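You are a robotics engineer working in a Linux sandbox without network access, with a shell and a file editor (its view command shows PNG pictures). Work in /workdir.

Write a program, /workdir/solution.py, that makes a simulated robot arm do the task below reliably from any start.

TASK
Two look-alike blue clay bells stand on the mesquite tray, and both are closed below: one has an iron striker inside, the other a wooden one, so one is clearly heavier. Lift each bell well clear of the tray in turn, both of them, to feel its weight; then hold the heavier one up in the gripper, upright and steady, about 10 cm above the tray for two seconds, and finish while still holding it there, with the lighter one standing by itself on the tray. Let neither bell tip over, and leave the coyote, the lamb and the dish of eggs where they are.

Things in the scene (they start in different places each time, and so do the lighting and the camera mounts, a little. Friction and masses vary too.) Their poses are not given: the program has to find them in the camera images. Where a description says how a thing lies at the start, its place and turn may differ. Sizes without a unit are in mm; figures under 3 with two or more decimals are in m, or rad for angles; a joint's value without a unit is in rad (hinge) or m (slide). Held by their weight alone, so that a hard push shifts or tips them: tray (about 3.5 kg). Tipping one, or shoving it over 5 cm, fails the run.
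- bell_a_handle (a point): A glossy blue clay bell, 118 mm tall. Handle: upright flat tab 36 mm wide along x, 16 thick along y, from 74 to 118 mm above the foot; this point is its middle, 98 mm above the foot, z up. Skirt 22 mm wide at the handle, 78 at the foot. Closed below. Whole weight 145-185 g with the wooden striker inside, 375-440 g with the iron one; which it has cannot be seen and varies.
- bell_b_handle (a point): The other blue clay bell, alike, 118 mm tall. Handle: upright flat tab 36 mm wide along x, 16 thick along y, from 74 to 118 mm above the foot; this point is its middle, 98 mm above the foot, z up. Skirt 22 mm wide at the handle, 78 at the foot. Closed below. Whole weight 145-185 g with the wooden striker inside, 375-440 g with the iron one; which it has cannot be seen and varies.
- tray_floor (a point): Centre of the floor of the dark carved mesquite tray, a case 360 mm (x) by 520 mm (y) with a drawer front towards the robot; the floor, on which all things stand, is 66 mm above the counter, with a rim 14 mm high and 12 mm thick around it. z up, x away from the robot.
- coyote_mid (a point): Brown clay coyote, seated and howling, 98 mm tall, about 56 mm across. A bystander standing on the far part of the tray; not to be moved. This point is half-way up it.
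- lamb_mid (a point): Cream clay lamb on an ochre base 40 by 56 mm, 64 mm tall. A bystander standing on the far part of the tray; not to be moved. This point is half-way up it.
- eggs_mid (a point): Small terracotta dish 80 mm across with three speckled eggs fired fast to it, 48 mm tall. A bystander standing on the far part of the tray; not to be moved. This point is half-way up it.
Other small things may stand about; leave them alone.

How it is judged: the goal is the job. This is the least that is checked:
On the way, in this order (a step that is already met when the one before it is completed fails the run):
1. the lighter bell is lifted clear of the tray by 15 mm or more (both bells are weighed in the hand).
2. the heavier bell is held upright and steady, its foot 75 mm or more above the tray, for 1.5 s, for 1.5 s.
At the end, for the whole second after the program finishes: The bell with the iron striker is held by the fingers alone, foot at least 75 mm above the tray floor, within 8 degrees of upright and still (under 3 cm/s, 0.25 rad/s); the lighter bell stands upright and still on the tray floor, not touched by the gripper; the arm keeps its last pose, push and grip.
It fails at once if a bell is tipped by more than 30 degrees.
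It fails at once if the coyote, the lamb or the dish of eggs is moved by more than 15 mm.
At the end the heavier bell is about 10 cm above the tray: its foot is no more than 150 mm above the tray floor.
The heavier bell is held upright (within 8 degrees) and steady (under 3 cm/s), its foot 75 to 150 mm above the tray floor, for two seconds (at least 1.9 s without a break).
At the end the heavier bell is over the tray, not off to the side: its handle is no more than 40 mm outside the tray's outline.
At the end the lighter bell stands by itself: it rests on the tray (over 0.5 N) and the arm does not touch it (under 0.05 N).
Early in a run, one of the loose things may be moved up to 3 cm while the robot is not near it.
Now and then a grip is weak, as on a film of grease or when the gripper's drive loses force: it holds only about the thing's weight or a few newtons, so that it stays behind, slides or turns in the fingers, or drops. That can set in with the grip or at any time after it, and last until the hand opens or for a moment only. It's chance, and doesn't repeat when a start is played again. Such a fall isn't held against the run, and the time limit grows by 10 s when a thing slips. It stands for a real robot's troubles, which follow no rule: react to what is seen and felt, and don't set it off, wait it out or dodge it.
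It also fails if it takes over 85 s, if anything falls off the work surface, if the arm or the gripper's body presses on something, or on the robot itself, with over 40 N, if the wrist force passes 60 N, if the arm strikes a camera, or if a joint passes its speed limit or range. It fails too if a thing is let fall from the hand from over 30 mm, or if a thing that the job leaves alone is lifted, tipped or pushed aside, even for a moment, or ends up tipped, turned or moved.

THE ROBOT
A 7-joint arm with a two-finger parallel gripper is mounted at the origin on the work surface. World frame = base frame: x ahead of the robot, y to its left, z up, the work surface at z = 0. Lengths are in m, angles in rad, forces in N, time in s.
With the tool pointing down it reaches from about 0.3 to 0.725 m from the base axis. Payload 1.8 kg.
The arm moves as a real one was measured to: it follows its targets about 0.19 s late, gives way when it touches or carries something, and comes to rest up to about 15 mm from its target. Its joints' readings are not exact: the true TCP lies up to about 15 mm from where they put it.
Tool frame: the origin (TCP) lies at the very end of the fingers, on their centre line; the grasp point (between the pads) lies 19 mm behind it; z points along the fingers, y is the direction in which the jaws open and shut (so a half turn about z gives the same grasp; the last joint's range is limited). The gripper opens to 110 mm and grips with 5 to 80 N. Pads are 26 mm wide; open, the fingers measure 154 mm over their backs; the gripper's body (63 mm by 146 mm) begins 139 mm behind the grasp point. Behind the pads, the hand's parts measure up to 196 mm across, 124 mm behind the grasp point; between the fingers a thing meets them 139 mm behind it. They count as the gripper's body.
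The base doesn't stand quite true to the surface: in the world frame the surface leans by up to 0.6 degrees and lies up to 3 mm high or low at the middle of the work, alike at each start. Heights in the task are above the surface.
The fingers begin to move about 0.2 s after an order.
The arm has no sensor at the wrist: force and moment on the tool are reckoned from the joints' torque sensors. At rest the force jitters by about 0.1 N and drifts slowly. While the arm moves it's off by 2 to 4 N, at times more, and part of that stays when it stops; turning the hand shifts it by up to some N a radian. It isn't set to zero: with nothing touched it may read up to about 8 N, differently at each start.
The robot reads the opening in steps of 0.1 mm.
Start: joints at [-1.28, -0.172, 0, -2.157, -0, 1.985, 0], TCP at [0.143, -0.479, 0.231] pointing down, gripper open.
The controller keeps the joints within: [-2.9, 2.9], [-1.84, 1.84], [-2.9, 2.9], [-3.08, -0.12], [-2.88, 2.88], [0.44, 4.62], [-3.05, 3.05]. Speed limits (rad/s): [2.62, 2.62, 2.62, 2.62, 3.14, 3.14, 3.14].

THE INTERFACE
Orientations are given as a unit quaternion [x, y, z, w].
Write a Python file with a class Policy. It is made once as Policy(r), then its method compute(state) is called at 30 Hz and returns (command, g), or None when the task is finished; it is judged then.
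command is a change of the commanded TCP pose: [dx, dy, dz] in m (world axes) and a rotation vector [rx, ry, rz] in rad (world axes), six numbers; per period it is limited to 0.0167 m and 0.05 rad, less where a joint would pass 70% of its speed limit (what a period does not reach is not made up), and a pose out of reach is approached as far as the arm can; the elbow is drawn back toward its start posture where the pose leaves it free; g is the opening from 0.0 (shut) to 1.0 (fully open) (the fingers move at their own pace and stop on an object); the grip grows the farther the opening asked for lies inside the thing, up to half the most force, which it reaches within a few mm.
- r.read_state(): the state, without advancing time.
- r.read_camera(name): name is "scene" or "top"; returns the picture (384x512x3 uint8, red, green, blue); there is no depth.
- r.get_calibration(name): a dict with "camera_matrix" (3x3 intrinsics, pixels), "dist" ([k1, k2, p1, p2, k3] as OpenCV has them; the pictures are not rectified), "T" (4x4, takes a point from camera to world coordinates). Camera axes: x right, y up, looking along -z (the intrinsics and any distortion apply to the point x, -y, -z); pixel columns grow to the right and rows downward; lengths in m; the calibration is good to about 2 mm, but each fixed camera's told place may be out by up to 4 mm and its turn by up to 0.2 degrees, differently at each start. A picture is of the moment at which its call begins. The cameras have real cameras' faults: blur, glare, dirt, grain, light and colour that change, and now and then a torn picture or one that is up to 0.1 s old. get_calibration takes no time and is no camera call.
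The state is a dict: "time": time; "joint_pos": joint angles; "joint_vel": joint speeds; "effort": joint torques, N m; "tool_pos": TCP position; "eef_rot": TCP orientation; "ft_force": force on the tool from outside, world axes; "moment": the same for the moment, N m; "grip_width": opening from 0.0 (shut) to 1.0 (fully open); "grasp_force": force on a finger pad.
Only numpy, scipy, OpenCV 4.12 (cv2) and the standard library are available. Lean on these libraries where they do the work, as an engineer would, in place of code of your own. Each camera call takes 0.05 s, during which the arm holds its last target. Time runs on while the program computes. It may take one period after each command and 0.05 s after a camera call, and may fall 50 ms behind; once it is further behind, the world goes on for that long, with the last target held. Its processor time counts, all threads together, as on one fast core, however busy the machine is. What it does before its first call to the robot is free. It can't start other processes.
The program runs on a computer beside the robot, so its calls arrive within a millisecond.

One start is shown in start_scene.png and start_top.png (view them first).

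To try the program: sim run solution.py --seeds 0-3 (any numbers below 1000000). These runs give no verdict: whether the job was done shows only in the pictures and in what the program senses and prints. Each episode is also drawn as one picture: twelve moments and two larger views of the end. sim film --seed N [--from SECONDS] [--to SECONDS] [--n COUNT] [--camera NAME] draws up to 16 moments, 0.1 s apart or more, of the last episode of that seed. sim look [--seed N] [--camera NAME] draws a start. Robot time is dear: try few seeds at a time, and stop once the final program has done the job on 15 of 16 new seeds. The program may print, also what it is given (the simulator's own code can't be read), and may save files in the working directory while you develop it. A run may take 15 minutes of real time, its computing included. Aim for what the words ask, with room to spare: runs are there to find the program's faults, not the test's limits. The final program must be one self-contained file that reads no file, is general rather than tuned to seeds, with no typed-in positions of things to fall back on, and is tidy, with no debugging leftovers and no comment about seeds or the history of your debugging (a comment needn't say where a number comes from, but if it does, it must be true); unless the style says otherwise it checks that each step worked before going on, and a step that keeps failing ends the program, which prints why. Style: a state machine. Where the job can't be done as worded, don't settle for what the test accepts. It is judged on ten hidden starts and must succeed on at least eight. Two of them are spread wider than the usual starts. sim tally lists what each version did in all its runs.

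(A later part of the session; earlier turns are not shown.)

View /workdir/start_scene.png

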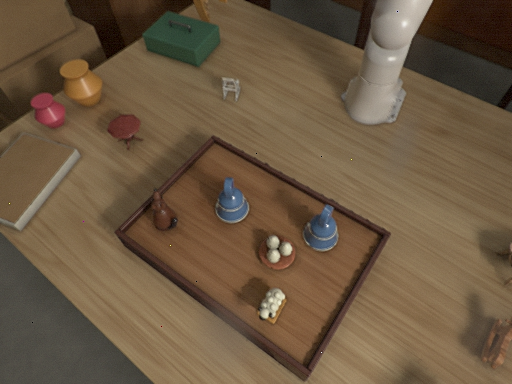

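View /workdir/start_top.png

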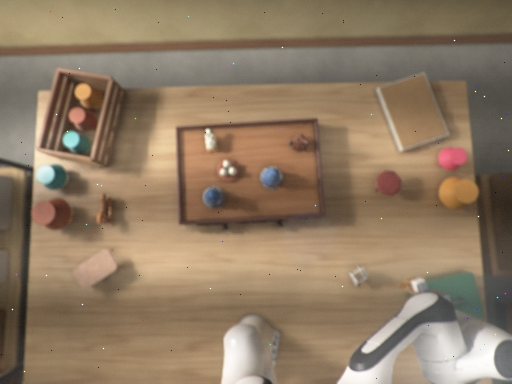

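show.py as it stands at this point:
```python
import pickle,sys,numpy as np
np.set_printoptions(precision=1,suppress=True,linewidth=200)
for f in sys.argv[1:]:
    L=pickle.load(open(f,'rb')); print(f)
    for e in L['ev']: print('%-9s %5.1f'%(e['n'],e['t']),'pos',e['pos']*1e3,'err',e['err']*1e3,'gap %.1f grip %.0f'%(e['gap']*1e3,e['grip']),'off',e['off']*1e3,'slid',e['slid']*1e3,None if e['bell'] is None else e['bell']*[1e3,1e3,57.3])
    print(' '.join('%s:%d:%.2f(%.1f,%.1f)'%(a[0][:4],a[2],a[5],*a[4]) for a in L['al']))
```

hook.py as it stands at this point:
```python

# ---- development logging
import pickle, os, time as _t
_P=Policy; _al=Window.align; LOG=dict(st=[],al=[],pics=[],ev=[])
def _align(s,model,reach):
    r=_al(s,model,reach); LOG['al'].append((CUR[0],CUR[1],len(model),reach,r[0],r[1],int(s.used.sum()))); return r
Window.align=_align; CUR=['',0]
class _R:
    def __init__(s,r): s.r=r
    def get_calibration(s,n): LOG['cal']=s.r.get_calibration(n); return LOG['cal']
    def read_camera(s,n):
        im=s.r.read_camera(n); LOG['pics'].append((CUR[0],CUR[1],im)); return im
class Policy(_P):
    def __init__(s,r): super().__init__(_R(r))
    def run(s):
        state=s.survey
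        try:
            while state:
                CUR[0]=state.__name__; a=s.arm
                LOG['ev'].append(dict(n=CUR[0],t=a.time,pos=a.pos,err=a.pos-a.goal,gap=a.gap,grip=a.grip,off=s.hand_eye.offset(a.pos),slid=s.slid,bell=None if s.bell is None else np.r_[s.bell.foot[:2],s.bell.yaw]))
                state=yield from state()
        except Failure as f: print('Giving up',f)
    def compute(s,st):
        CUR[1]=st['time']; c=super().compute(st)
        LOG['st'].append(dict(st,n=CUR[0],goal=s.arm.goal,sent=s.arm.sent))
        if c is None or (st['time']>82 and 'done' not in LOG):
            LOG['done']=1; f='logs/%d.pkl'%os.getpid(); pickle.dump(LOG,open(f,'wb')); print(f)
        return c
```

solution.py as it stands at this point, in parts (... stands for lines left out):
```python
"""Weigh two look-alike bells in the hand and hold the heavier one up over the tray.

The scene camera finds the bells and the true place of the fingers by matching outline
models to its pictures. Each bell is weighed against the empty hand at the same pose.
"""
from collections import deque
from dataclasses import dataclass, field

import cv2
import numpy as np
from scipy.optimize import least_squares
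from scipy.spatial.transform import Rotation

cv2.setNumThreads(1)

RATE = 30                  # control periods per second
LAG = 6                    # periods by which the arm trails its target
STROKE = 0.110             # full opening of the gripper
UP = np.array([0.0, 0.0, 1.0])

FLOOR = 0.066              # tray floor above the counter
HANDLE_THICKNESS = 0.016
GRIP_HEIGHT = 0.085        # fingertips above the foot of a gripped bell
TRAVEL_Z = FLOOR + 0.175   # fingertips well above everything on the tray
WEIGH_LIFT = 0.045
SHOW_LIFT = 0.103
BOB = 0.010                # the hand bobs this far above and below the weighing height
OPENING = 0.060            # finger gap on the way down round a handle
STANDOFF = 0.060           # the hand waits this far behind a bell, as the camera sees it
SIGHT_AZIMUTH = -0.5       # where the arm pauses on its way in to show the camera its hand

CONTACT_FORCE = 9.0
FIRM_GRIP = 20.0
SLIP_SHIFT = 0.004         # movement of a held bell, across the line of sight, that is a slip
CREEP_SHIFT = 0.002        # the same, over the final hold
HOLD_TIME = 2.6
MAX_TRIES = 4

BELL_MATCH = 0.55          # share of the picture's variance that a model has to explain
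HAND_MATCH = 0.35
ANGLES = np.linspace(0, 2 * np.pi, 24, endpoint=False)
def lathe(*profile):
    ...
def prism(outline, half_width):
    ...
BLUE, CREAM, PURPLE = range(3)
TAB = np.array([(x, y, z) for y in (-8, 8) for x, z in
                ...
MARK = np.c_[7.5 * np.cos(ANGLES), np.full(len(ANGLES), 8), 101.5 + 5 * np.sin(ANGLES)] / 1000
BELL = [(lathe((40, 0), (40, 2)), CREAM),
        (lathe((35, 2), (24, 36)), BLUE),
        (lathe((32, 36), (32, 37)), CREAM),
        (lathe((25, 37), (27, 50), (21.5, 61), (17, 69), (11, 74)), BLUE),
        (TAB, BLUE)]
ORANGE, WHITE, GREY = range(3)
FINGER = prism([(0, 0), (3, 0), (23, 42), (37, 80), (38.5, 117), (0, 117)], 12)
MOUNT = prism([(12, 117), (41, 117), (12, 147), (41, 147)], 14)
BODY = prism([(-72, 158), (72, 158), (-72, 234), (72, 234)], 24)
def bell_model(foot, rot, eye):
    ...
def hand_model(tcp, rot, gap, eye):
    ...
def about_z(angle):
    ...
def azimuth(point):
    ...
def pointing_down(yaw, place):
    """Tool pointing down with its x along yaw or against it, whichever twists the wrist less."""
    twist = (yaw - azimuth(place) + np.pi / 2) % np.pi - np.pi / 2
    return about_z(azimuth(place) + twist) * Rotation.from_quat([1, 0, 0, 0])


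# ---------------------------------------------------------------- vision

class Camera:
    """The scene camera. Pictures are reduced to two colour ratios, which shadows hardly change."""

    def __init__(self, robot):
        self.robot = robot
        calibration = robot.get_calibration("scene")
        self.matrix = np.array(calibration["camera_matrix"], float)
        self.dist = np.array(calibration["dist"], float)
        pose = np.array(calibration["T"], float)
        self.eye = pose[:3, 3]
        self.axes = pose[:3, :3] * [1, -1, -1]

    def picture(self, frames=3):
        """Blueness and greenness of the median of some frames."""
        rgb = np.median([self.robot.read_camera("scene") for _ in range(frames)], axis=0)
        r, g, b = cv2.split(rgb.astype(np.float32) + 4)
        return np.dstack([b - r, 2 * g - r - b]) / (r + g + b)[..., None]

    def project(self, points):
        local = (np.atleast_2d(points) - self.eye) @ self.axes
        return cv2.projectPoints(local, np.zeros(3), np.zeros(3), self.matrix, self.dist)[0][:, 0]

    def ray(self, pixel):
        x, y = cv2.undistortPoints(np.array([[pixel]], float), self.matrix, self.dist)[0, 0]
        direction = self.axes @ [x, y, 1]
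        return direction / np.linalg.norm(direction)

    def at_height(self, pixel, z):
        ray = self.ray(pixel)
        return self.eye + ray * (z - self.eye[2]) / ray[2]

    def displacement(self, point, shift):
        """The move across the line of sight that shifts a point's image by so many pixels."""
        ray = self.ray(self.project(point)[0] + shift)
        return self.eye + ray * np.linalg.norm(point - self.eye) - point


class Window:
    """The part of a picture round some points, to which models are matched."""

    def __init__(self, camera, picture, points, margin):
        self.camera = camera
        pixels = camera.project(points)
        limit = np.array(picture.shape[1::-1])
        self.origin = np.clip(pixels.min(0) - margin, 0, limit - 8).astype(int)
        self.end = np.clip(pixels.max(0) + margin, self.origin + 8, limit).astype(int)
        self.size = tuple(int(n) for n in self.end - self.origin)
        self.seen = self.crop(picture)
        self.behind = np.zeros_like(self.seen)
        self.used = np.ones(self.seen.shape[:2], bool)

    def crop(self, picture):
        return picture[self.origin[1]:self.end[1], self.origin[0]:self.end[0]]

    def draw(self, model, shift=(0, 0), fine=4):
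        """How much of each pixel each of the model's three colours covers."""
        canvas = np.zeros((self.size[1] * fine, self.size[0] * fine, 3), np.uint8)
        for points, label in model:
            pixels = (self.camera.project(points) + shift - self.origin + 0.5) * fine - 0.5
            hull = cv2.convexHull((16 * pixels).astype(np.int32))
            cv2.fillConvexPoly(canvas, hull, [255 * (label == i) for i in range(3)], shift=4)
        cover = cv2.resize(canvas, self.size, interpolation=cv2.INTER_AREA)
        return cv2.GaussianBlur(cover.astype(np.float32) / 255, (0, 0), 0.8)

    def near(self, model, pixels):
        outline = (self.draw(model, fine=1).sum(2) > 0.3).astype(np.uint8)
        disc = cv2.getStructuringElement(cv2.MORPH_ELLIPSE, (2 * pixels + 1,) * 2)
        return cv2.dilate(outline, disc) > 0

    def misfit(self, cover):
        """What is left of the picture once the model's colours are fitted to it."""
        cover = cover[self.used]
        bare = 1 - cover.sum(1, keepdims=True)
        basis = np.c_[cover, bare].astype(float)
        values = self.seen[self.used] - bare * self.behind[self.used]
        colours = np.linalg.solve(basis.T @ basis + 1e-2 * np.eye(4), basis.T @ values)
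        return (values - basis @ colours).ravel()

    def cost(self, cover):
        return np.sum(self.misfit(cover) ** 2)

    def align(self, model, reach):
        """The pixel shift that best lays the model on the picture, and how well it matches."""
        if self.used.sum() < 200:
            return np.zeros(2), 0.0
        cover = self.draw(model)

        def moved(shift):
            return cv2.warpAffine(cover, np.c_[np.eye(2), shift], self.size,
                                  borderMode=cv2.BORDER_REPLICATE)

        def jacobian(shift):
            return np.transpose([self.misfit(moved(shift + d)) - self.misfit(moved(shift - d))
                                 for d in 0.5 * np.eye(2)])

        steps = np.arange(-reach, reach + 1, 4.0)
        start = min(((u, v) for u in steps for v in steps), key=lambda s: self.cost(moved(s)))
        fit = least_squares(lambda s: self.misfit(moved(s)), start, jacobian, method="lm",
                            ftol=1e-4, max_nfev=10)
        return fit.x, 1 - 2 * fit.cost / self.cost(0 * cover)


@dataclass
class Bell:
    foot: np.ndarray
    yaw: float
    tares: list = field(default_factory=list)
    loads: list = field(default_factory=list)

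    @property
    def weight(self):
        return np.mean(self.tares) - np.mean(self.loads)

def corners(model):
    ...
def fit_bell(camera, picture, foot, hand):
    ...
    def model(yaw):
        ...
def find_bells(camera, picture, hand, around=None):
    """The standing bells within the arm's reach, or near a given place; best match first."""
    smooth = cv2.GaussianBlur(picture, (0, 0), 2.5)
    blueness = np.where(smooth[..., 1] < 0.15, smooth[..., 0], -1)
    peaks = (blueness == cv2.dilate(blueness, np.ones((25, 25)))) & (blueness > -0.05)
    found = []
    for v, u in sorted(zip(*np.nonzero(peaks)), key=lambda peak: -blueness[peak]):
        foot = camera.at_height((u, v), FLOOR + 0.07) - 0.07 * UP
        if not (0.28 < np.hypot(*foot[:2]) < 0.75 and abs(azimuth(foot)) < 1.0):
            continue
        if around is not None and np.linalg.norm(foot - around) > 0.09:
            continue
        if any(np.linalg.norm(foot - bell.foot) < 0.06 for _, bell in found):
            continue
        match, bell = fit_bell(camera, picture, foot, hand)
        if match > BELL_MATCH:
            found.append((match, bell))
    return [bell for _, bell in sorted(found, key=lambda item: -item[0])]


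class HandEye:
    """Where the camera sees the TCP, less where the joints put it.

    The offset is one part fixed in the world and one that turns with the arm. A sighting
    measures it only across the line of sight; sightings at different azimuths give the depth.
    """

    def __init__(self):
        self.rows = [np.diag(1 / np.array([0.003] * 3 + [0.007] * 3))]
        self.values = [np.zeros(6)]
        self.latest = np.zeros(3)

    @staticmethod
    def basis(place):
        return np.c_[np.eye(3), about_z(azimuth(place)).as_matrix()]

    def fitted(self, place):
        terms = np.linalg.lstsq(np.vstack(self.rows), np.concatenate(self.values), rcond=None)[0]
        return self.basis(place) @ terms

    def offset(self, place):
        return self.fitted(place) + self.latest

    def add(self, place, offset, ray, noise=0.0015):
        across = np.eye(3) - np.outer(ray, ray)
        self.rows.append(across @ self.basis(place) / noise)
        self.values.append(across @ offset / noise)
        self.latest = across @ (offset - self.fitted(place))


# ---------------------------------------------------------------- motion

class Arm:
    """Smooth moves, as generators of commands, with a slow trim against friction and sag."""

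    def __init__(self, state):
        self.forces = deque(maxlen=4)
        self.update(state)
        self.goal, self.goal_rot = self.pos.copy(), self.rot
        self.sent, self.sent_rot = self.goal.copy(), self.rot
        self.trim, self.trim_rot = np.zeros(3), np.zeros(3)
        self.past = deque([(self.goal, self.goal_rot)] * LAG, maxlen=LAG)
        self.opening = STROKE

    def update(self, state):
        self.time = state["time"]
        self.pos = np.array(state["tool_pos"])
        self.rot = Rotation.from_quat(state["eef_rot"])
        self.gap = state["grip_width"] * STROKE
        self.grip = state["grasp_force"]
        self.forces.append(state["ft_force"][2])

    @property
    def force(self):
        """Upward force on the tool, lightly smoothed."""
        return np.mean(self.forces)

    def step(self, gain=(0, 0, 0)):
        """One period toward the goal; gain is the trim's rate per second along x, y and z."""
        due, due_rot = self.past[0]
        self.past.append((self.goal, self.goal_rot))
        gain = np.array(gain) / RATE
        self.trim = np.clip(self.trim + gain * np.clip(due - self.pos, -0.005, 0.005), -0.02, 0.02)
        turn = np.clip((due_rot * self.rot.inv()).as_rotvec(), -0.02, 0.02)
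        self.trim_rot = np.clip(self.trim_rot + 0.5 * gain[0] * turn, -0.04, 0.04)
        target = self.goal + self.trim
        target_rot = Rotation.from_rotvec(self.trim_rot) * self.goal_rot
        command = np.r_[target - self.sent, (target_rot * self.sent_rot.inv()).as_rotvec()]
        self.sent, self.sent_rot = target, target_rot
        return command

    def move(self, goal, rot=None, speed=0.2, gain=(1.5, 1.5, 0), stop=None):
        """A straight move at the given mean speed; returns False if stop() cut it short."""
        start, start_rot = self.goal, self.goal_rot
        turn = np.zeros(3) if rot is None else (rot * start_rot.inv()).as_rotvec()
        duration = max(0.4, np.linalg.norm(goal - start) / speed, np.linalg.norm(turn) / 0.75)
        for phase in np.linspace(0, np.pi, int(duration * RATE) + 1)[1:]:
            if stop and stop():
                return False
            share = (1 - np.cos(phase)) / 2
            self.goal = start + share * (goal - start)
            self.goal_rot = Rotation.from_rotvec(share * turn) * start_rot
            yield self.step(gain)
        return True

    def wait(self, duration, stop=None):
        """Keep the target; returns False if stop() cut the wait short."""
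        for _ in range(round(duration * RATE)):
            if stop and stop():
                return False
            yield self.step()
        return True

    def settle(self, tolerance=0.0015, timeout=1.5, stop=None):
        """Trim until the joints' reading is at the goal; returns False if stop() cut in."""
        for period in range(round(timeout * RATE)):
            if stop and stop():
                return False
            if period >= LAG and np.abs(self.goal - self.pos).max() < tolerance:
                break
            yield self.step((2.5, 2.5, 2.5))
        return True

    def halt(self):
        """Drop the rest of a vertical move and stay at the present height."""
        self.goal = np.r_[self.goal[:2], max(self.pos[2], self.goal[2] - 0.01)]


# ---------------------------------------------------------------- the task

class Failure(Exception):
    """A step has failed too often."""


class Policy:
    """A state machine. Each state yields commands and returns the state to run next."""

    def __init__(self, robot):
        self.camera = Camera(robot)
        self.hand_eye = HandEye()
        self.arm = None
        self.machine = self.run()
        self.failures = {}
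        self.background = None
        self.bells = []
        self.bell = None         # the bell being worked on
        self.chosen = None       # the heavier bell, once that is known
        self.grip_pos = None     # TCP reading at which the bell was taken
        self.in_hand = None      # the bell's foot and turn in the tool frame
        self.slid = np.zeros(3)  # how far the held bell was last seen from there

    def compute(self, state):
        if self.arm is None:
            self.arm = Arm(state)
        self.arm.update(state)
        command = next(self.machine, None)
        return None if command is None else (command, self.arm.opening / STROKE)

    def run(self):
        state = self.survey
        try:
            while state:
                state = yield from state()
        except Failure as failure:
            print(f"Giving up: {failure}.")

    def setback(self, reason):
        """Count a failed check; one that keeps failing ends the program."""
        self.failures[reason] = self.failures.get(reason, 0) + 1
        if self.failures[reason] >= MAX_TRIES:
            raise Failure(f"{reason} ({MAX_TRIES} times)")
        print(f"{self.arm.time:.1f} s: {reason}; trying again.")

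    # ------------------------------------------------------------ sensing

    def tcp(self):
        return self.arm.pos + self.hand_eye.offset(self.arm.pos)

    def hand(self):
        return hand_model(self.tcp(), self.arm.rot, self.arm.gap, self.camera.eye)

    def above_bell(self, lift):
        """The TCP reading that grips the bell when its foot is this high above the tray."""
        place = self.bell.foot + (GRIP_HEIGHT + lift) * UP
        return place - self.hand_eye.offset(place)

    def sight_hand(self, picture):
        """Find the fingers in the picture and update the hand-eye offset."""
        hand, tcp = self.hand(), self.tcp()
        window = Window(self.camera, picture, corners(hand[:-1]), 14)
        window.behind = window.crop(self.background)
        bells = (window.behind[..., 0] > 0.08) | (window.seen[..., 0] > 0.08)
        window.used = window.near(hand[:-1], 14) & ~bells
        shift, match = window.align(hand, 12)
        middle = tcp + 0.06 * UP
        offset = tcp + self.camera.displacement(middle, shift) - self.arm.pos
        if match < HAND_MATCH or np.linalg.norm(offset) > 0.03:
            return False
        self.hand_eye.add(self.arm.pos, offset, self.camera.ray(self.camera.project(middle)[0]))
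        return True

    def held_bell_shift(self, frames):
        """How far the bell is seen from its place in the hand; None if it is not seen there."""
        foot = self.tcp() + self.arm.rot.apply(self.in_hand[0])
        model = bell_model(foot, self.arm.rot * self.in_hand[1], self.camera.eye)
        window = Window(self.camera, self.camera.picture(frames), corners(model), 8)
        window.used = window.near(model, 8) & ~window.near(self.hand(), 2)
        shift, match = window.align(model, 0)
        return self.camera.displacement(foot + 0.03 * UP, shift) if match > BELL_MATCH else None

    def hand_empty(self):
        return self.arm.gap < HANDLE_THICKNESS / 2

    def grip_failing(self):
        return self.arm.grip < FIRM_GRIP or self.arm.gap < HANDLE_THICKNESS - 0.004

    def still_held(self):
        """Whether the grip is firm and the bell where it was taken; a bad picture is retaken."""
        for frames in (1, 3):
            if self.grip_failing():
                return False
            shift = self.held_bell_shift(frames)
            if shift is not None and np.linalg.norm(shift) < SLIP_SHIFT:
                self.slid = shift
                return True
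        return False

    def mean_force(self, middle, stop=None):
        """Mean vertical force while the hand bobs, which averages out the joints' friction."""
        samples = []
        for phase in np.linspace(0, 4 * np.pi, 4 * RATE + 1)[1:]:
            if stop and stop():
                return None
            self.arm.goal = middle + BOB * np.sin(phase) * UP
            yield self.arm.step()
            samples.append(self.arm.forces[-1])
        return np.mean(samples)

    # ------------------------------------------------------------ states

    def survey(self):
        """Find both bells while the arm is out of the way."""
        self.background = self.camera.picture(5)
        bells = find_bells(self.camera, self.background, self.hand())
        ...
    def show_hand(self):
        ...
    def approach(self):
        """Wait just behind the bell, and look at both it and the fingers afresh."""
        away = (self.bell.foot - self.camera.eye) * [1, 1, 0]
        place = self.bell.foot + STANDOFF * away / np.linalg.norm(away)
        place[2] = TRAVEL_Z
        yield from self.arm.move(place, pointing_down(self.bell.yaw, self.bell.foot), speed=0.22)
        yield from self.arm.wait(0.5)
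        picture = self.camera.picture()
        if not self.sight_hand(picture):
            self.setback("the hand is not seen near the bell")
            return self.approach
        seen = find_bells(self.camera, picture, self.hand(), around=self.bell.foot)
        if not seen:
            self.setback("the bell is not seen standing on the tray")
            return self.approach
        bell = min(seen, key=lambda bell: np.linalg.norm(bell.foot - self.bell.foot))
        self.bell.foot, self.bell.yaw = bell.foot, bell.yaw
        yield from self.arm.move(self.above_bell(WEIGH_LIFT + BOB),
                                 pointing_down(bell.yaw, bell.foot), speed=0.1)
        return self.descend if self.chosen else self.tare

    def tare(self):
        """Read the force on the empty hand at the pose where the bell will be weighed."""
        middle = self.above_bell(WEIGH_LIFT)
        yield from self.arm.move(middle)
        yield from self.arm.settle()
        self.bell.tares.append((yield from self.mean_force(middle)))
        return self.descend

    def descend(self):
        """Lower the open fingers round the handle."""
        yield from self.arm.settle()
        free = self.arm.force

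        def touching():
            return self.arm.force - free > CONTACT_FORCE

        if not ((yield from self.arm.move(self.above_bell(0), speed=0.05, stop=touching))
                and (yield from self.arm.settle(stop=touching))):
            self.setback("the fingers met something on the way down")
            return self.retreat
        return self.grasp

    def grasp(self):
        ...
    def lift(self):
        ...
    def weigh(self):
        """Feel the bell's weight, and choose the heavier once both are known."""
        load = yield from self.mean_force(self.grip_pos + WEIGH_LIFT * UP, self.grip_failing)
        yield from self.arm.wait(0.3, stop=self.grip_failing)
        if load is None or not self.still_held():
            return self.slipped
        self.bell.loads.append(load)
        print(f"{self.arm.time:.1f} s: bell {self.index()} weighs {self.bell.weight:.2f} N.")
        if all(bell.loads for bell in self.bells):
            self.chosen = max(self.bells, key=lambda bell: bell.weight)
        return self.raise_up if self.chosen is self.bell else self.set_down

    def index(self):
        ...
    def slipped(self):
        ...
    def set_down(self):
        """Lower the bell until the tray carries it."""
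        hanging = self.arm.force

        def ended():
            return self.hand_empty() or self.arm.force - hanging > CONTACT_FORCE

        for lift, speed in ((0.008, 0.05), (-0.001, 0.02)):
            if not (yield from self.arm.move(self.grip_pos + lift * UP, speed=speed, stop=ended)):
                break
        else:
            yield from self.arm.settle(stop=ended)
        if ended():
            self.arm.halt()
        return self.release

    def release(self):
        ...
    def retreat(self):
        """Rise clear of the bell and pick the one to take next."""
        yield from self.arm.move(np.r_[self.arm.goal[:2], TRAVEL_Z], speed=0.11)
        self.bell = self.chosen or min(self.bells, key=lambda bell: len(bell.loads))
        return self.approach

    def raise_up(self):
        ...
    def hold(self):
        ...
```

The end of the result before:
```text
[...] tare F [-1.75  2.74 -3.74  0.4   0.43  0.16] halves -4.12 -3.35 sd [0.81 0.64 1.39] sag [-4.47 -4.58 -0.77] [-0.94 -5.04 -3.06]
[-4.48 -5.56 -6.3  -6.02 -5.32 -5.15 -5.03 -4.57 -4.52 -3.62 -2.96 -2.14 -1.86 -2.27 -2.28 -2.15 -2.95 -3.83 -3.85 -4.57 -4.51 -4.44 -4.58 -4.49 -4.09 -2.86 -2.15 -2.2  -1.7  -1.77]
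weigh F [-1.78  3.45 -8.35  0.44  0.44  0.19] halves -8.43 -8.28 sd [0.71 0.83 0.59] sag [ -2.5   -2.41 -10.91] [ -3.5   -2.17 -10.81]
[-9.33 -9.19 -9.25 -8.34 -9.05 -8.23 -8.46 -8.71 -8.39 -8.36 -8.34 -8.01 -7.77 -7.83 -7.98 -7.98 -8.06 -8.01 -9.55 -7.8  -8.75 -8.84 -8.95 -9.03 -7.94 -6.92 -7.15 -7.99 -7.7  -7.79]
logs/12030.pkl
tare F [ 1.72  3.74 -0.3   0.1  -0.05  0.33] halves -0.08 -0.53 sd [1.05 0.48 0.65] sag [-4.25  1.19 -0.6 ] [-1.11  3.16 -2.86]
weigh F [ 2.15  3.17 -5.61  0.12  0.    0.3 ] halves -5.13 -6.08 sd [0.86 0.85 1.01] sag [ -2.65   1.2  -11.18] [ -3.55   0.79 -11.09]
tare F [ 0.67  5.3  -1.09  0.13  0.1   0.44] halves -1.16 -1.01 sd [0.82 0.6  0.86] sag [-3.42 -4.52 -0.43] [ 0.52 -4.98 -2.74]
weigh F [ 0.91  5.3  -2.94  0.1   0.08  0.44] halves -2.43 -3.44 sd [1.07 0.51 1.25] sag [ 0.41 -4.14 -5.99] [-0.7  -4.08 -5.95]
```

```bash
cd /workdir; python - <<'E'
s=open('solution.py').read()
def rep(a,b):
    global s
    assert s.count(a)==1,a
    s=s.replace(a,b)
rep('''Each bell is weighed against the empty hand at the same pose.''','''Each bell is weighed against the empty hand at the same pose, by the
force on the tool and by how far the arm gives way.''')
rep("from dataclasses import dataclass, field","from dataclasses import dataclass")
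rep('''STROKE = 0.110 ''','''STIFFNESS = 500.0          # N/m with which the arm holds its height, roughly
MAX_STEP = 0.016           # most the target is moved in one period
STROKE = 0.110 ''')
rep('''OPENING = 0.060 ''','''BOB_PERIODS = 56           # control periods per bob
OPENING = 0.060 ''')
rep('''CONTACT_FORCE = 9.0''','''SAG_SHARE = 0.75           # the arm's sag counts for more than the noisier force reading
CLEAR_DIFFERENCE = 0.8     # N by which the two weights must differ
CONTACT_FORCE = 8.0''')
rep('''    tares: list = field(default_factory=list)
    loads: list = field(default_factory=list)

    @property
    def weight(self):
        return np.mean(self.tares) - np.mean(self.loads)
''','''    tare: float | None = None
    weight: float | None = None
''')
rep('''        command = np.r_[target - self.sent, (target_rot * self.sent_rot.inv()).as_rotvec()]
        self.sent, self.sent_rot = target, target_rot
''','''        shift = target - self.sent
        shift *= MAX_STEP / max(MAX_STEP, np.linalg.norm(shift))
        command = np.r_[shift, (target_rot * self.sent_rot.inv()).as_rotvec()]
        self.sent, self.sent_rot = self.sent + shift, target_rot
''')
rep('''max(self.pos[2], self.goal[2] - 0.01)]
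''','''self.pos[2]]

    def feel_load(self, direction, stop=None):
        """The downward load on the tool plus an unknown zero; None if stop() cut in.

        The hand bobs, at first in the given direction, and the last whole bob is averaged,
        so that the joints' friction cancels.
        """
        middle, loads = self.goal, []
        for period in range(1, BOB_PERIODS * 3 // 2 + 1):
            if stop and stop():
                return None
            self.goal = middle + direction * BOB * np.sin(2 * np.pi * period / BOB_PERIODS) * UP
            yield self.step()
            sag = self.sent[2] - self.pos[2]
            loads.append(SAG_SHARE * STIFFNESS * sag - (1 - SAG_SHARE) * self.forces[-1])
        return np.mean(loads[-BOB_PERIODS:])
''')
a=s.index("    def mean_force");b=s.index("    # ------------------------------------------------------------ states")
s=s[:a]+s[b:]
rep('''self.above_bell(WEIGH_LIFT + BOB),
                                 pointing_down(bell.yaw, bell.foot), speed=0.1)
        return self.descend if self.chosen else self.tare''','''self.above_bell(WEIGH_LIFT + BOB),
                                 pointing_down(bell.yaw, bell.foot), speed=0.1)
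        return self.tare if self.bell.tare is None else self.descend''')
rep('''        """Read the force on the empty hand at the pose where the bell will be weighed."""
        middle = self.above_bell(WEIGH_LIFT)
        yield from self.arm.move(middle)
        yield from self.arm.settle()
        self.bell.tares.append((yield from self.mean_force(middle)))
''','''        """Feel the empty hand at the pose where the bell will be weighed."""
        yield from self.arm.move(self.above_bell(WEIGH_LIFT))
        self.bell.tare = yield from self.arm.feel_load(-1)
''')
rep('''        yield from self.arm.settle()
        free = self.arm.force
''','''        yield from self.arm.wait(0.3)
        free = self.arm.force
''')
rep("self.above_bell(0), speed=0.05, stop=touching))","self.above_bell(0), speed=0.045,\n                                          gain=(2.5, 2.5, 2.5), stop=touching))")
rep("load = yield from self.mean_force(self.grip_pos + WEIGH_LIFT * UP, self.grip_failing)","load = yield from self.arm.feel_load(+1, stop=self.grip_failing)")
rep("self.bell.loads.append(load)","self.bell.weight = load - self.bell.tare")
rep('''        if all(bell.loads for bell in self.bells):
            self.chosen = max(self.bells, key=lambda bell: bell.weight)
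''','''        if all(bell.weight is not None for bell in self.bells):
            light, heavy = sorted(self.bells, key=lambda bell: bell.weight)
            if heavy.weight - light.weight > CLEAR_DIFFERENCE:
                self.chosen = heavy
            else:
                self.setback("the two weights do not differ clearly")
                light.tare = light.weight = heavy.tare = heavy.weight = None
''')
rep("min(self.bells, key=lambda bell: len(bell.loads))","next(bell for bell in self.bells if bell.weight is None)")
rep("yield from self.arm.settle(stop=ended)","yield from self.arm.settle(tolerance=0.001, stop=ended)")
open('solution.py','w').write(s)
E
cat > touch.py <<'E'

_P=Policy
class Policy(_P):
    def tare(s):
        a=s.arm; a.opening=.11
        yield from a.wait(.8)
        p=s.above_bell(-GRIP_HEIGHT)
        yield from a.move(p+.02*UP,speed=.07); yield from a.settle()
        yield from a.move(p-.025*UP,speed=.025); yield from a.wait(.4)
        print('tip above assumed floor at contact, mm',(a.pos[2]-p[2])*1e3,'sent',(a.sent[2]-p[2])*1e3,'off',s.hand_eye.offset(p)*1e3,s.bell.foot)
        return None
E
cat solution.py touch.py > devt.py; sim run devt.py --seeds 2-7 | grep -v drawn
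```

```text
seed 2: ran (12.31 s, 0.49 s of it while the program computed)
  peaks (forces smoothed over 0.04 s; joint_speed as a share of its limit): {'wrist_N': 18.67, 'joint_speed': 0.35}
  printed:
    tip above assumed floor at contact, mm 0.10561917530765852 sent -25.668335961017274 off [-5.12518296  7.17070558 -7.22747871] [0.52943802 0.17662826 0.066     ]
seed 3: ran (11.89 s, 0.61 s of it while the program computed)
  peaks (forces smoothed over 0.04 s; joint_speed as a share of its limit): {'wrist_N': 23.31, 'joint_speed': 0.28}
  printed:
    tip above assumed floor at contact, mm 3.5565501629079286 sent -26.15031977366377 off [-2.79430932  6.11580751 -3.14251132] [0.42579869 0.07356408 0.066     ]
seed 4: ran (12.05 s, 0.57 s of it while the program computed)
  peaks (forces smoothed over 0.04 s; joint_speed as a share of its limit): {'wrist_N': 21.67, 'joint_speed': 0.39}
  printed:
    tip above assumed floor at contact, mm 6.076971321063635 sent -25.726034300507607 off [-4.42979342  6.98983557 -0.91284076] [0.55563004 0.07795242 0.066     ]
seed 5: ran (11.41 s, 0.29 s of it while the program computed)
  peaks (forces smoothed over 0.04 s; joint_speed as a share of its limit): {'wrist_N': 23.97, 'joint_speed': 0.52}
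  printed:
    tip above assumed floor at contact, mm 5.279183985238939 sent -25.985186156091444 off [-0.85349383  6.07640055 -1.35780998] [0.45412088 0.06224306 0.066     ]
seed 6: ran (14.55 s, 0.37 s of it while the program computed)
  peaks (forces smoothed over 0.04 s; joint_speed as a share of its limit): {'wrist_N': 19.89, 'joint_speed': 0.22}
  printed:
    5.3 s: the hand is not seen near the bell; trying again.
    6.4 s: the hand is not seen near the bell; trying again.
    tip above assumed floor at contact, mm 4.507676178405876 sent -25.7048348963229 off [-3.46568538  5.42560869 -2.9209315 ] [0.52200527 0.21315958 0.066     ]
seed 7: ran (12.68 s, 0.23 s of it while the program computed)
  peaks (forces smoothed over 0.04 s; joint_speed as a share of its limit): {'wrist_N': 22.88, 'joint_speed': 0.21}
  printed:
    tip above assumed floor at contact, mm 5.3172952801315425 sent -26.026944093500017 off [-5.60781624  4.34899982 -2.21452255] [0.39484082 0.29863882 0.066     ]
6 run
```

```bash
cd /workdir; sed -i 's/^GRIP_HEIGHT = 0.085/GRIP_HEIGHT = 0.088/' solution.py
python - <<'E'
s=open('hook.py').read()
s=s.replace("int(s.used.sum())))","int(s.used.sum()),(s.seen,s.behind,s.used,s.draw(model,r[0]),s.origin) if len(model)==5 else None))")
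open('hook.py','w').write(s)
E
rm logs/*; cat solution.py hook.py > dev.py; sim run dev.py --seeds 4-7 | grep -v drawn; python show.py logs/* | grep -E "^surv:|logs" | cut -c1-700
cat > vh.py <<'E'
import pickle,sys,numpy as np,cv2
rows=[]
for f in sys.argv[1:]:
    L=pickle.load(open(f,'rb'))
    for a in L['al']:
        if a[7] is None: continue
        seen,beh,used,cov,o=a[7];h,w=used.shape
        im=[p[2] for p in L['pics'] if p[1]==a[1]][-1][o[1]:o[1]+h,o[0]:o[0]+w,::-1]
        g=lambda x:np.dstack([np.clip(128+x*400,0,255).astype(np.uint8)]*3)
        t=[cv2.resize(x,None,fx=2,fy=2) for x in(im,g((seen-beh)[...,0]*used))]
        m=cv2.resize(cov,None,fx=2,fy=2)
        for k in range(3): cv2.drawContours(t[0],cv2.findContours((m[...,k]>.5).astype(np.uint8),cv2.RETR_LIST,cv2.CHAIN_APPROX_NONE)[0],-1,(0,255,0))
        T=np.zeros((250,480,3),np.uint8);t=np.hstack(t)[:250,:480];T[:t.shape[0],:t.shape[1]]=t
        cv2.putText(T,'%s %.2f'%(f[5:-4],a[5]),(2,245),0,.5,(0,255,255));rows.append((a[5],T))
rows=[r[1] for r in sorted(rows,key=lambda r:r[0])][:16]
while len(rows)%4: rows.append(rows[0]*0)
cv2.imwrite('z.png',np.vstack([np.hstack(rows[i:i+4]) for i in range(0,len(rows),4)]))
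E
python vh.py logs/*
```

View /workdir/z.png

```text
seed 4: ran (65.32 s, 0.58 s of it while the program computed)
  peaks (forces smoothed over 0.04 s; joint_speed as a share of its limit): {'wrist_N': 4.87, 'joint_speed': 0.56}
  printed:
    12.3 s: the fingers have no firm grip on the flats of the handle; trying again.
    23.7 s: bell 1 weighs 3.83 N.
    40.9 s: bell 2 weighs 1.44 N.
    51.1 s: the fingers have no firm grip on the flats of the handle; trying again.
    64.0 s: holding bell 1, the heavier one.
    logs/22860.pkl
seed 5: ran (38.44 s, 0.36 s of it while the program computed)
  peaks (forces smoothed over 0.04 s; joint_speed as a share of its limit): {'wrist_N': 4.62, 'joint_speed': 0.52}
  printed:
    15.9 s: bell 1 weighs 1.57 N.
    32.7 s: bell 2 weighs 3.89 N.
    37.1 s: holding bell 2, the heavier one.
    logs/22866.pkl
seed 6: ran (49.42 s, 0.78 s of it while the program computed)
  peaks (forces smoothed over 0.04 s; joint_speed as a share of its limit): {'wrist_N': 4.79, 'joint_speed': 0.46}
  printed:
    5.2 s: the hand is not seen near the bell; trying again.
    6.3 s: the hand is not seen near the bell; trying again.
    20.4 s: bell 1 weighs 1.89 N.
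    32.1 s: the fingers have no firm grip on the flats of the handle; trying again.
    43.7 s: bell 2 weighs 3.84 N.
    48.1 s: holding bell 2, the heavier one.
    logs/22864.pkl
seed 7: ran (53.2 s, 0.4 s of it while the program computed)
  peaks (forces smoothed over 0.04 s; joint_speed as a share of its limit): {'wrist_N': 4.58, 'joint_speed': 0.21}
  printed:
    18.0 s: bell 1 weighs 3.88 N.
    35.5 s: bell 2 weighs 1.64 N.
    51.9 s: holding bell 1, the heavier one.
    logs/22865.pkl
4 run
logs/22860.pkl
surv:6:0.91(2.7,-7.9) surv:6:0.91(0.2,0.2) surv:6:0.94(1.3,5.7) surv:6:0.94(-0.1,-0.2) show:5:0.91(2.5,2.2) appr:5:0.69(1.7,-0.6) appr:6:0.91(2.8,-7.9) appr:6:0.91(0.2,0.2) appr:5:0.70(0.0,0.2) appr:6:0.92(2.4,-7.8) appr:6:0.92(0.3,0.3) gras:6:0.92(-0.1,-1.6) lift:6:0.93(0.3,0.6) weig:6:0.93(0.4,0.7) appr:5:0.91(-0.1,0.1) appr:6:0.94(0.4,5.7) appr:6:0.93(-0.1,-0.2) gras:6:0.95(-0.4,0.3) lift:6:0.95(-0.0,0.3) weig:6:0.95(-0.1,0.3) appr:5:0.69(-0.2,-0.3) appr:6:0.90(2.7,-7.5) appr:6:0.92(0.3,0.3) appr:5:0.74(-1.7,0.0) appr:6:0.90(2.8,-8.0) appr:6:0.93(0.3,0.3) gras:6:0.94(0.2,-1.9) lift:6:0.93(0.1,0.4) hold:6:0.90(0.3,0.8) hold:6:0.90(0.3,0.8) hold:6:0.90(0.3,0.8) hold:6:0.90(0.3,0.8) hold:6:0
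logs/22864.pkl
surv:6:0.89(-2.4,-8.5) surv:6:0.87(-0.0,0.1) surv:6:0.82(-3.1,-9.4) surv:6:0.90(0.2,-0.1) show:5:0.84(1.3,3.2) appr:5:0.35(1.5,-1.2) appr:5:0.35(1.5,-1.2) appr:5:0.36(1.5,-1.1) appr:6:0.89(-1.4,-8.4) appr:6:0.86(0.1,0.1) gras:6:0.85(-0.2,0.6) lift:6:0.86(0.4,0.3) weig:6:0.85(0.4,0.5) appr:5:0.71(0.2,-0.3) appr:6:0.81(-3.1,-9.4) appr:6:0.89(0.2,-0.1) appr:5:0.71(-0.4,0.3) appr:6:0.80(-3.3,-8.4) appr:6:0.90(-0.0,-0.1) gras:6:0.91(1.5,-0.3) lift:6:0.90(0.0,0.1) weig:6:0.90(0.0,0.2) hold:6:0.86(0.3,0.4) hold:6:0.85(0.3,0.3) hold:6:0.85(0.2,0.4) hold:6:0.84(0.3,0.3) hold:6:0.86(0.3,0.4) hold:6:0.86(0.4,0.4) hold:6:0.85(0.3,0.3) hold:6:0.85(0.3,0.3) hold:6:0.85(0.3,0.3) hold:6:0.86(0.3,0.4) hold:6
logs/22865.pkl
surv:6:0.92(-1.5,6.1) surv:6:0.94(-0.0,-0.1) surv:6:0.93(1.7,-11.8) surv:6:0.92(-0.0,0.2) show:5:0.94(2.8,2.1) appr:5:0.78(1.9,0.1) appr:6:0.93(1.7,-11.8) appr:6:0.92(-0.0,0.2) gras:6:0.93(1.2,1.0) lift:6:0.93(0.6,0.2) weig:6:0.92(0.8,0.2) appr:5:0.81(0.5,-0.5) appr:6:0.93(-1.5,6.2) appr:6:0.94(-0.0,-0.1) gras:6:0.94(-0.2,-0.5) lift:6:0.95(0.2,0.3) weig:6:0.95(0.2,0.4) appr:5:0.79(-0.6,0.5) appr:6:0.94(2.8,-11.6) appr:6:0.92(-0.0,0.2) gras:6:0.93(1.6,0.7) lift:6:0.92(0.6,0.3) hold:6:0.91(1.3,0.5) hold:6:0.91(1.3,0.5) hold:6:0.92(1.3,0.5) hold:6:0.91(1.3,0.5) hold:6:0.91(1.3,0.5) hold:6:0.91(1.3,0.5) hold:6:0.91(1.3,0.5) hold:6:0.91(1.3,0.5) hold:6:0.91(1.3,0.5) hold:6:0.91(1.3,0.5) hold:6:0.
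logs/22866.pkl
surv:6:0.81(-1.3,5.8) surv:6:0.86(0.2,-0.1) surv:6:0.77(-1.9,4.7) surv:6:0.87(0.1,0.0) show:5:0.82(0.7,2.5) appr:5:0.58(1.4,-0.4) appr:6:0.73(-1.9,4.7) appr:6:0.82(0.1,0.1) gras:6:0.80(-0.1,-2.3) lift:6:0.77(0.3,0.2) weig:6:0.80(0.2,0.3) appr:5:0.66(0.6,0.1) appr:6:0.78(-1.3,5.7) appr:6:0.85(0.1,-0.1) appr:6:0.55(1.1,-15.0) appr:6:0.90(-0.2,-7.1) gras:6:0.90(-0.2,-1.0) lift:6:0.78(0.1,0.3) weig:6:0.82(0.1,0.3) hold:6:0.77(0.2,0.7) hold:6:0.80(0.2,0.7) hold:6:0.80(0.1,0.7) hold:6:0.77(0.1,0.7) hold:6:0.80(0.2,0.6) hold:6:0.78(0.2,0.6) hold:6:0.78(0.1,0.7) hold:6:0.77(0.2,0.8) hold:6:0.83(0.2,0.7) hold:6:0.78(0.2,0.7) hold:6:0.80(0.1,0.6) hold:6:0.79(0.2,0.7) hold:6:0.80(0.2,0.7) hold:6:0.79(0
```

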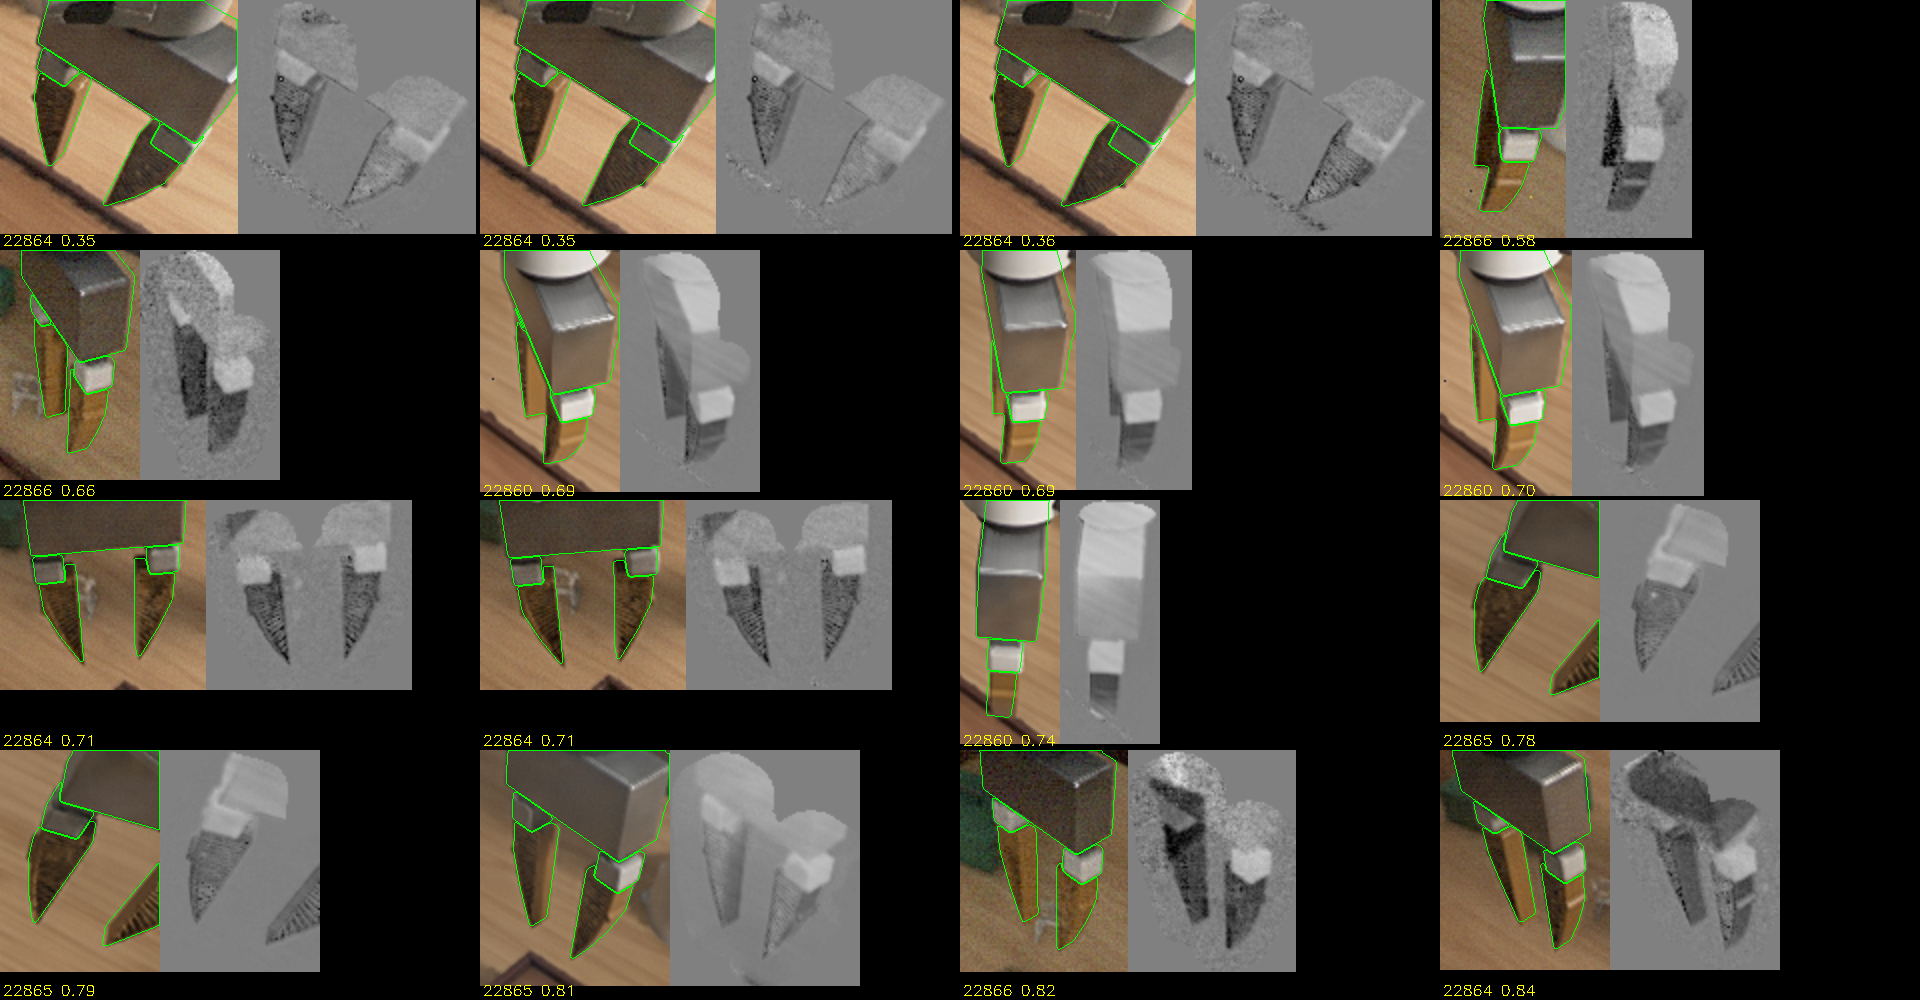

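```bash
cd /workdir; cat > gr.py <<'E'
import pickle,sys,numpy as np,itertools
np.set_printoptions(precision=1,suppress=True,linewidth=250)
for f in sys.argv[1:]:
    L=pickle.load(open(f,'rb')); print(f)
    for n,g in itertools.groupby(L['st'],key=lambda s:s['n']):
        g=list(g)
        if n=='grasp':
            print(round(g[0]['time'],1),np.array([s['grip_width']*110 for s in g[6::2]]),'\n    ',np.array([s['grasp_force'] for s in g[6::2]]))
E
python gr.py logs/*; python show.py logs/22860.pkl | cut -c1-200
```

```text
logs/22860.pkl
11.5 [60.  45.8 21.4 14.2 14.2 14.2 15.5 15.5 15.5] 
     [ 0.   0.   0.6 39.9 39.9 39.9  9.3  7.   6.9]
17.9 [60.  45.8 21.4 14.2 14.2 13.9 13.9 13.9 13.9] 
     [ 0.   0.   1.6 38.9 38.9 40.  40.  40.  40. ]
34.9 [60.  45.8 21.4 14.2 14.2 14.2 14.2 14.2 14.2] 
     [ 0.   0.   2.5 39.2 39.2 39.2 39.2 39.2 39.2]
50.4 [60.  45.8 21.4 14.2 14.2 15.1 15.7 15.7 15.7] 
     [ 0.   0.   0.9 39.  39.  16.4  4.9  4.5  4.5]
56.9 [60.  45.8 21.4 13.9 13.9 13.9 13.9 13.9 13.9] 
     [ 0.   0.   2.3 40.  40.  40.  40.  40.  40. ]
logs/22864.pkl
14.5 [60.  45.8 21.4 14.3 14.3 14.3 14.3 14.3 14.3] 
     [ 0.   0.   0.3 39.2 39.2 39.2 39.2 39.2 39.2]
31.3 [60.  45.8 21.4 14.3 14.3 14.3 15.4 15.4 15.4] 
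     [ 0.   0.   2.3 39.4 39.4 29.7 12.1 11.5 11.4]
37.9 [60.  45.8 21.4 13.9 13.9 13.9 13.9 13.9 13.9] 
     [ 0.   0.   0.7 39.9 39.9 39.9 39.9 39.9 39.9]
logs/22865.pkl
11.6 [60.  45.8 21.4 14.2 14.2 14.2 14.2 14.2 14.2] 
     [ 0.   0.   0.9 39.6 39.6 39.6 39.6 39.6 39.6]
29.4 [60.  45.8 21.4 14.3 14.3 14.3 14.3 14.3 14.3] 
     [ 0.   0.   0.6 39.4 39.4 39.4 39.4 39.4 39.4]
44.8 [60.  45.8 21.4 14.3 14.3 14.3 14.3 14.3 14.3] 
     [ 0.   0.   0.9 39.4 39.4 39.4 39.4 39.4 39.4]
logs/22866.pkl
9.8 [60.  45.8 21.4 14.5 14.5 14.5 14.5 14.5 14.5] 
     [ 0.   0.   0.3 38.9 38.9 38.9 38.9 38.9 38.9]
26.3 [60.  45.8 21.4 14.  14.  14.  14.  14.  14. ] 
     [ 0.   0.   1.2 40.  40.  40.  40.  40.  40. ]
logs/22860.pkl
survey      0.0 pos [ 143.5 -479.4  231.8] err [0. 0. 0.] gap 110.0 grip 0 off [0. 0. 0.] slid [0. 0. 0.] None
show_hand   0.0 pos [ 143.5 -479.4  231.8] err [0. 0. 0.] gap 110.0 grip 0 off [0. 0. 0.] slid [0. 0. 0.] [555.6  78.  -38. ]
approach    2.5 pos [ 508.1 -266.8  237.4] err [ 8.1  6.3 -3.6] gap 60.0 grip 0 off [-1.3  5.1 -4.4] slid [0. 0. 0.] [555.6  78.  -38. ]
tare        5.5 pos [533.3  70.6 217.6] err [-26.9  -0.7   7.7] gap 60.0 grip 0 off [-4.5  7.  -0.9] slid [0. 0. 0.] [555.6  78.2 -38. ]
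descend     8.7 pos [559.9  73.8 191.2] err [-0.3  2.5 -8.7] gap 60.0 grip 0 off [-4.5  7.  -0.9] slid [0. 0. 0.] [555.6  78.2 -38. ]
grasp      11.5 pos [560.   71.3 153.3] err [-0.2  0.  -1.6] gap 60.0 grip 0 off [-4.5  7.  -0.9] slid [0. 0. 0.] [555.6  78.2 -38. ]
release    12.3 pos [560.5  71.3 153.3] err [ 0.3  0.1 -1.6] gap 15.5 grip 7 off [-4.5  7.  -0.9] slid [0. 0. 0.] [555.6  78.2 -38. ]
retreat    12.6 pos [560.5  71.1 153.3] err [ 0.4 -0.1 -1.6] gap 50.8 grip 0 off [-4.5  7.  -0.9] slid [0. 0. 0.] [555.6  78.2 -38. ]
approach   13.4 pos [565.6  71.5 224.4] err [  5.5   0.2 -16.6] gap 60.0 grip 0 off [-4.5  7.  -0.9] slid [0. 0. 0.] [555.6  78.2 -38. ]
descend    15.2 pos [531.1  58.2 221.3] err [-27.6 -11.   11.3] gap 60.0 grip 0 off [-4.1  7.4 -1. ] slid [0. 0. 0.] [554.4  76.4 -46. ]
grasp      17.9 pos [560.1  69.4 155.7] err [1.5 0.2 0.6] gap 60.0 grip 0 off [-4.2  7.3 -1. ] slid [0. 0. 0.] [554.4  76.4 -46. ]
lift       18.7 pos [558.5  69.2 155.2] err [-0.1  0.   0.2] gap 13.9 grip 40 off [-4.2  7.3 -1. ] slid [0. 0. 0.] [554.4  76.4 -46. ]
weigh      20.6 pos [557.   68.3 199.3] err [-1.5 -0.9 -0.9] gap 13.9 grip 40 off [-4.2  7.3 -1. ] slid [ 0.5  1.1 -0.6] [554.4  76.4 -46. ]
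set_down   23.7 pos [560.8  68.6 206.1] err [ 2.3 -0.6  5.9] gap 13.9 grip 40 off [-4.2  7.3 -1. ] slid [ 0.5  1.5 -0.7] [554.4  76.4 -46. ]
release    26.4 pos [560.1  69.3 156.3] err [1.6 0.2 2.1] gap 13.9 grip 40 off [-4.2  7.3 -1. ] slid [ 0.5  1.5 -0.7] [554.4  76.4 -46. ]
retreat    26.8 pos [561.6  69.3 155.7] err [3.  0.1 1.5] gap 55.0 grip 0 off [-4.2  7.3 -1. ] slid [ 0.5  1.5 -0.7] [554.4  76.4 -46. ]
approach   27.6 pos [562.6  68.8 222.7] err [  4.1  -0.3 -18.3] gap 60.0 grip 0 off [-4.2  7.3 -1. ] slid [ 0.5  1.5 -0.7] [ 559.9 -145.4   10. ]
tare       30.2 pos [ 536.2 -161.3  220.2] err [-25.   -8.    9.9] gap 60.0 grip 0 off [-1.   8.2 -1.3] slid [ 0.5  1.5 -0.7] [ 559.9 -145.1   10. ]
descend    33.4 pos [ 558.  -154.   193.7] err [-3.2 -0.7 -6.6] gap 60.0 grip 0 off [-1.1  8.2 -1.3] slid [ 0.5  1.5 -0.7] [ 559.9 -145.1   10. ]
grasp      34.9 pos [ 560.9 -153.3  154.4] err [-0.4  0.  -0.9] gap 60.0 grip 0 off [-1.2  8.2 -1.3] slid [ 0.5  1.5 -0.7] [ 559.9 -145.1   10. ]
lift       35.7 pos [ 562.1 -153.4  154.3] err [ 0.9 -0.  -1. ] gap 14.2 grip 39 off [-1.2  8.2 -1.3] slid [ 0.5  1.5 -0.7] [ 559.9 -145.1   10. ]
weigh      37.8 pos [ 562.4 -152.9  197.8] err [ 0.2  0.5 -1.4] gap 14.2 grip 39 off [-1.2  8.2 -1.3] slid [ 0.4  0.3 -0.4] [ 559.9 -145.1   10. ]
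set_down   40.9 pos [ 561.3 -152.6  208.1] err [-0.8  0.8  8.8] gap 14.2 grip 39 off [-1.2  8.2 -1.3] slid [ 0.6  0.2 -0.4] [ 559.9 -145.1   10. ]
release    43.7 pos [ 563.1 -153.   154.4] err [0.9 0.4 1.1] gap 14.2 grip 39 off [-1.2  8.2 -1.3] slid [ 0.6  0.2 -0.4] [ 559.9 -145.1   10. ]
retreat    44.0 pos [ 563.5 -153.2  154. ] err [1.4 0.2 0.7] gap 50.0 grip 0 off [-1.2  8.2 -1.3] slid [ 0.6  0.2 -0.4] [ 559.9 -145.1   10. ]
approach   44.8 pos [ 566.8 -153.8  220.4] err [  4.7  -0.5 -20.6] gap 60.0 grip 0 off [-1.2  8.2 -1.3] slid [ 0.6  0.2 -0.4] [554.4  76.4 -46. ]
descend    47.4 pos [525.8  62.  217.6] err [-32.1  -5.6   7.4] gap 60.0 grip 0 off [-4.2  6.6 -1.1] slid [ 0.6  0.2 -0.4] [553.7  74.2 -58. ]
grasp      50.4 pos [559.3  67.8 155.8] err [1.4 0.2 0.7] gap 60.0 grip 0 off [-4.2  6.6 -1.1] slid [ 0.6  0.2 -0.4] [553.7  74.2 -58. ]
release    51.1 pos [558.   67.5 155.3] err [ 0.1 -0.1  0.2] gap 15.7 grip 4 off [-4.2  6.6 -1.1] slid [ 0.6  0.2 -0.4] [553.7  74.2 -58. ]
retreat    51.5 pos [558.   67.4 155.3] err [ 0.1 -0.3  0.2] gap 50.9 grip 0 off [-4.2  6.6 -1.1] slid [ 0.6  0.2 -0.4] [553.7  74.2 -58. ]
approach   52.2 pos [557.4  66.6 225.6] err [ -0.6  -1.  -15.4] gap 60.0 grip 0 off [-4.2  6.6 -1.1] slid [ 0.6  0.2 -0.4] [553.7  74.2 -58. ]
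descend    54.0 pos [525.7  56.1 223. ] err [-27.8 -12.5  11.9] gap 60.0 grip 0 off [-2.7  3.6 -2.1] slid [ 0.6  0.2 -0.4] [550.6  72.2 -60. ]
grasp      56.9 pos [554.8  68.1 156.7] err [ 1.3 -0.6  0.7] gap 60.0 grip 0 off [-2.8  3.6 -2.1] slid [ 0.6  0.2 -0.4] [550.6  72.2 -60. ]
lift       57.7 pos [553.3  68.  156. ] err [-0.2 -0.7 -0.1] gap 13.9 grip 40 off [-2.8  3.6 -2.1] slid [ 0.6  0.2 -0.4] [550.6  72.2 -60. ]
raise_up   59.6 pos [551.9  67.1 200.4] err [-1.4 -0.9 -0.6] gap 13.9 grip 40 off [-2.8  3.6 -2.1] slid [ 0.4  0.5 -0.4] [550.6  72.2 -60. ]
hold       61.3 pos [555.3  67.6 258.1] err [ 2.  -0.4 -0.9] gap 13.9 grip 40 off [-2.8  3.6 -2.1] slid [ 0.4  0.5 -0.4] [550.6  72.2 -60. ]
surv:6:0.91(2.7,-7.9) surv:6:0.91(0.2,0.2) surv:6:0.94(1.3,5.7) surv:6:0.94(-0.1,-0.2) show:5:0.91(2.5,2.2) appr:5:0.69(1.7,-0.6) appr:6:0.91(2.8,-7.9) appr:6:0.91(0.2,0.2) appr:5:0.70(0.0,0.2) appr:6
```

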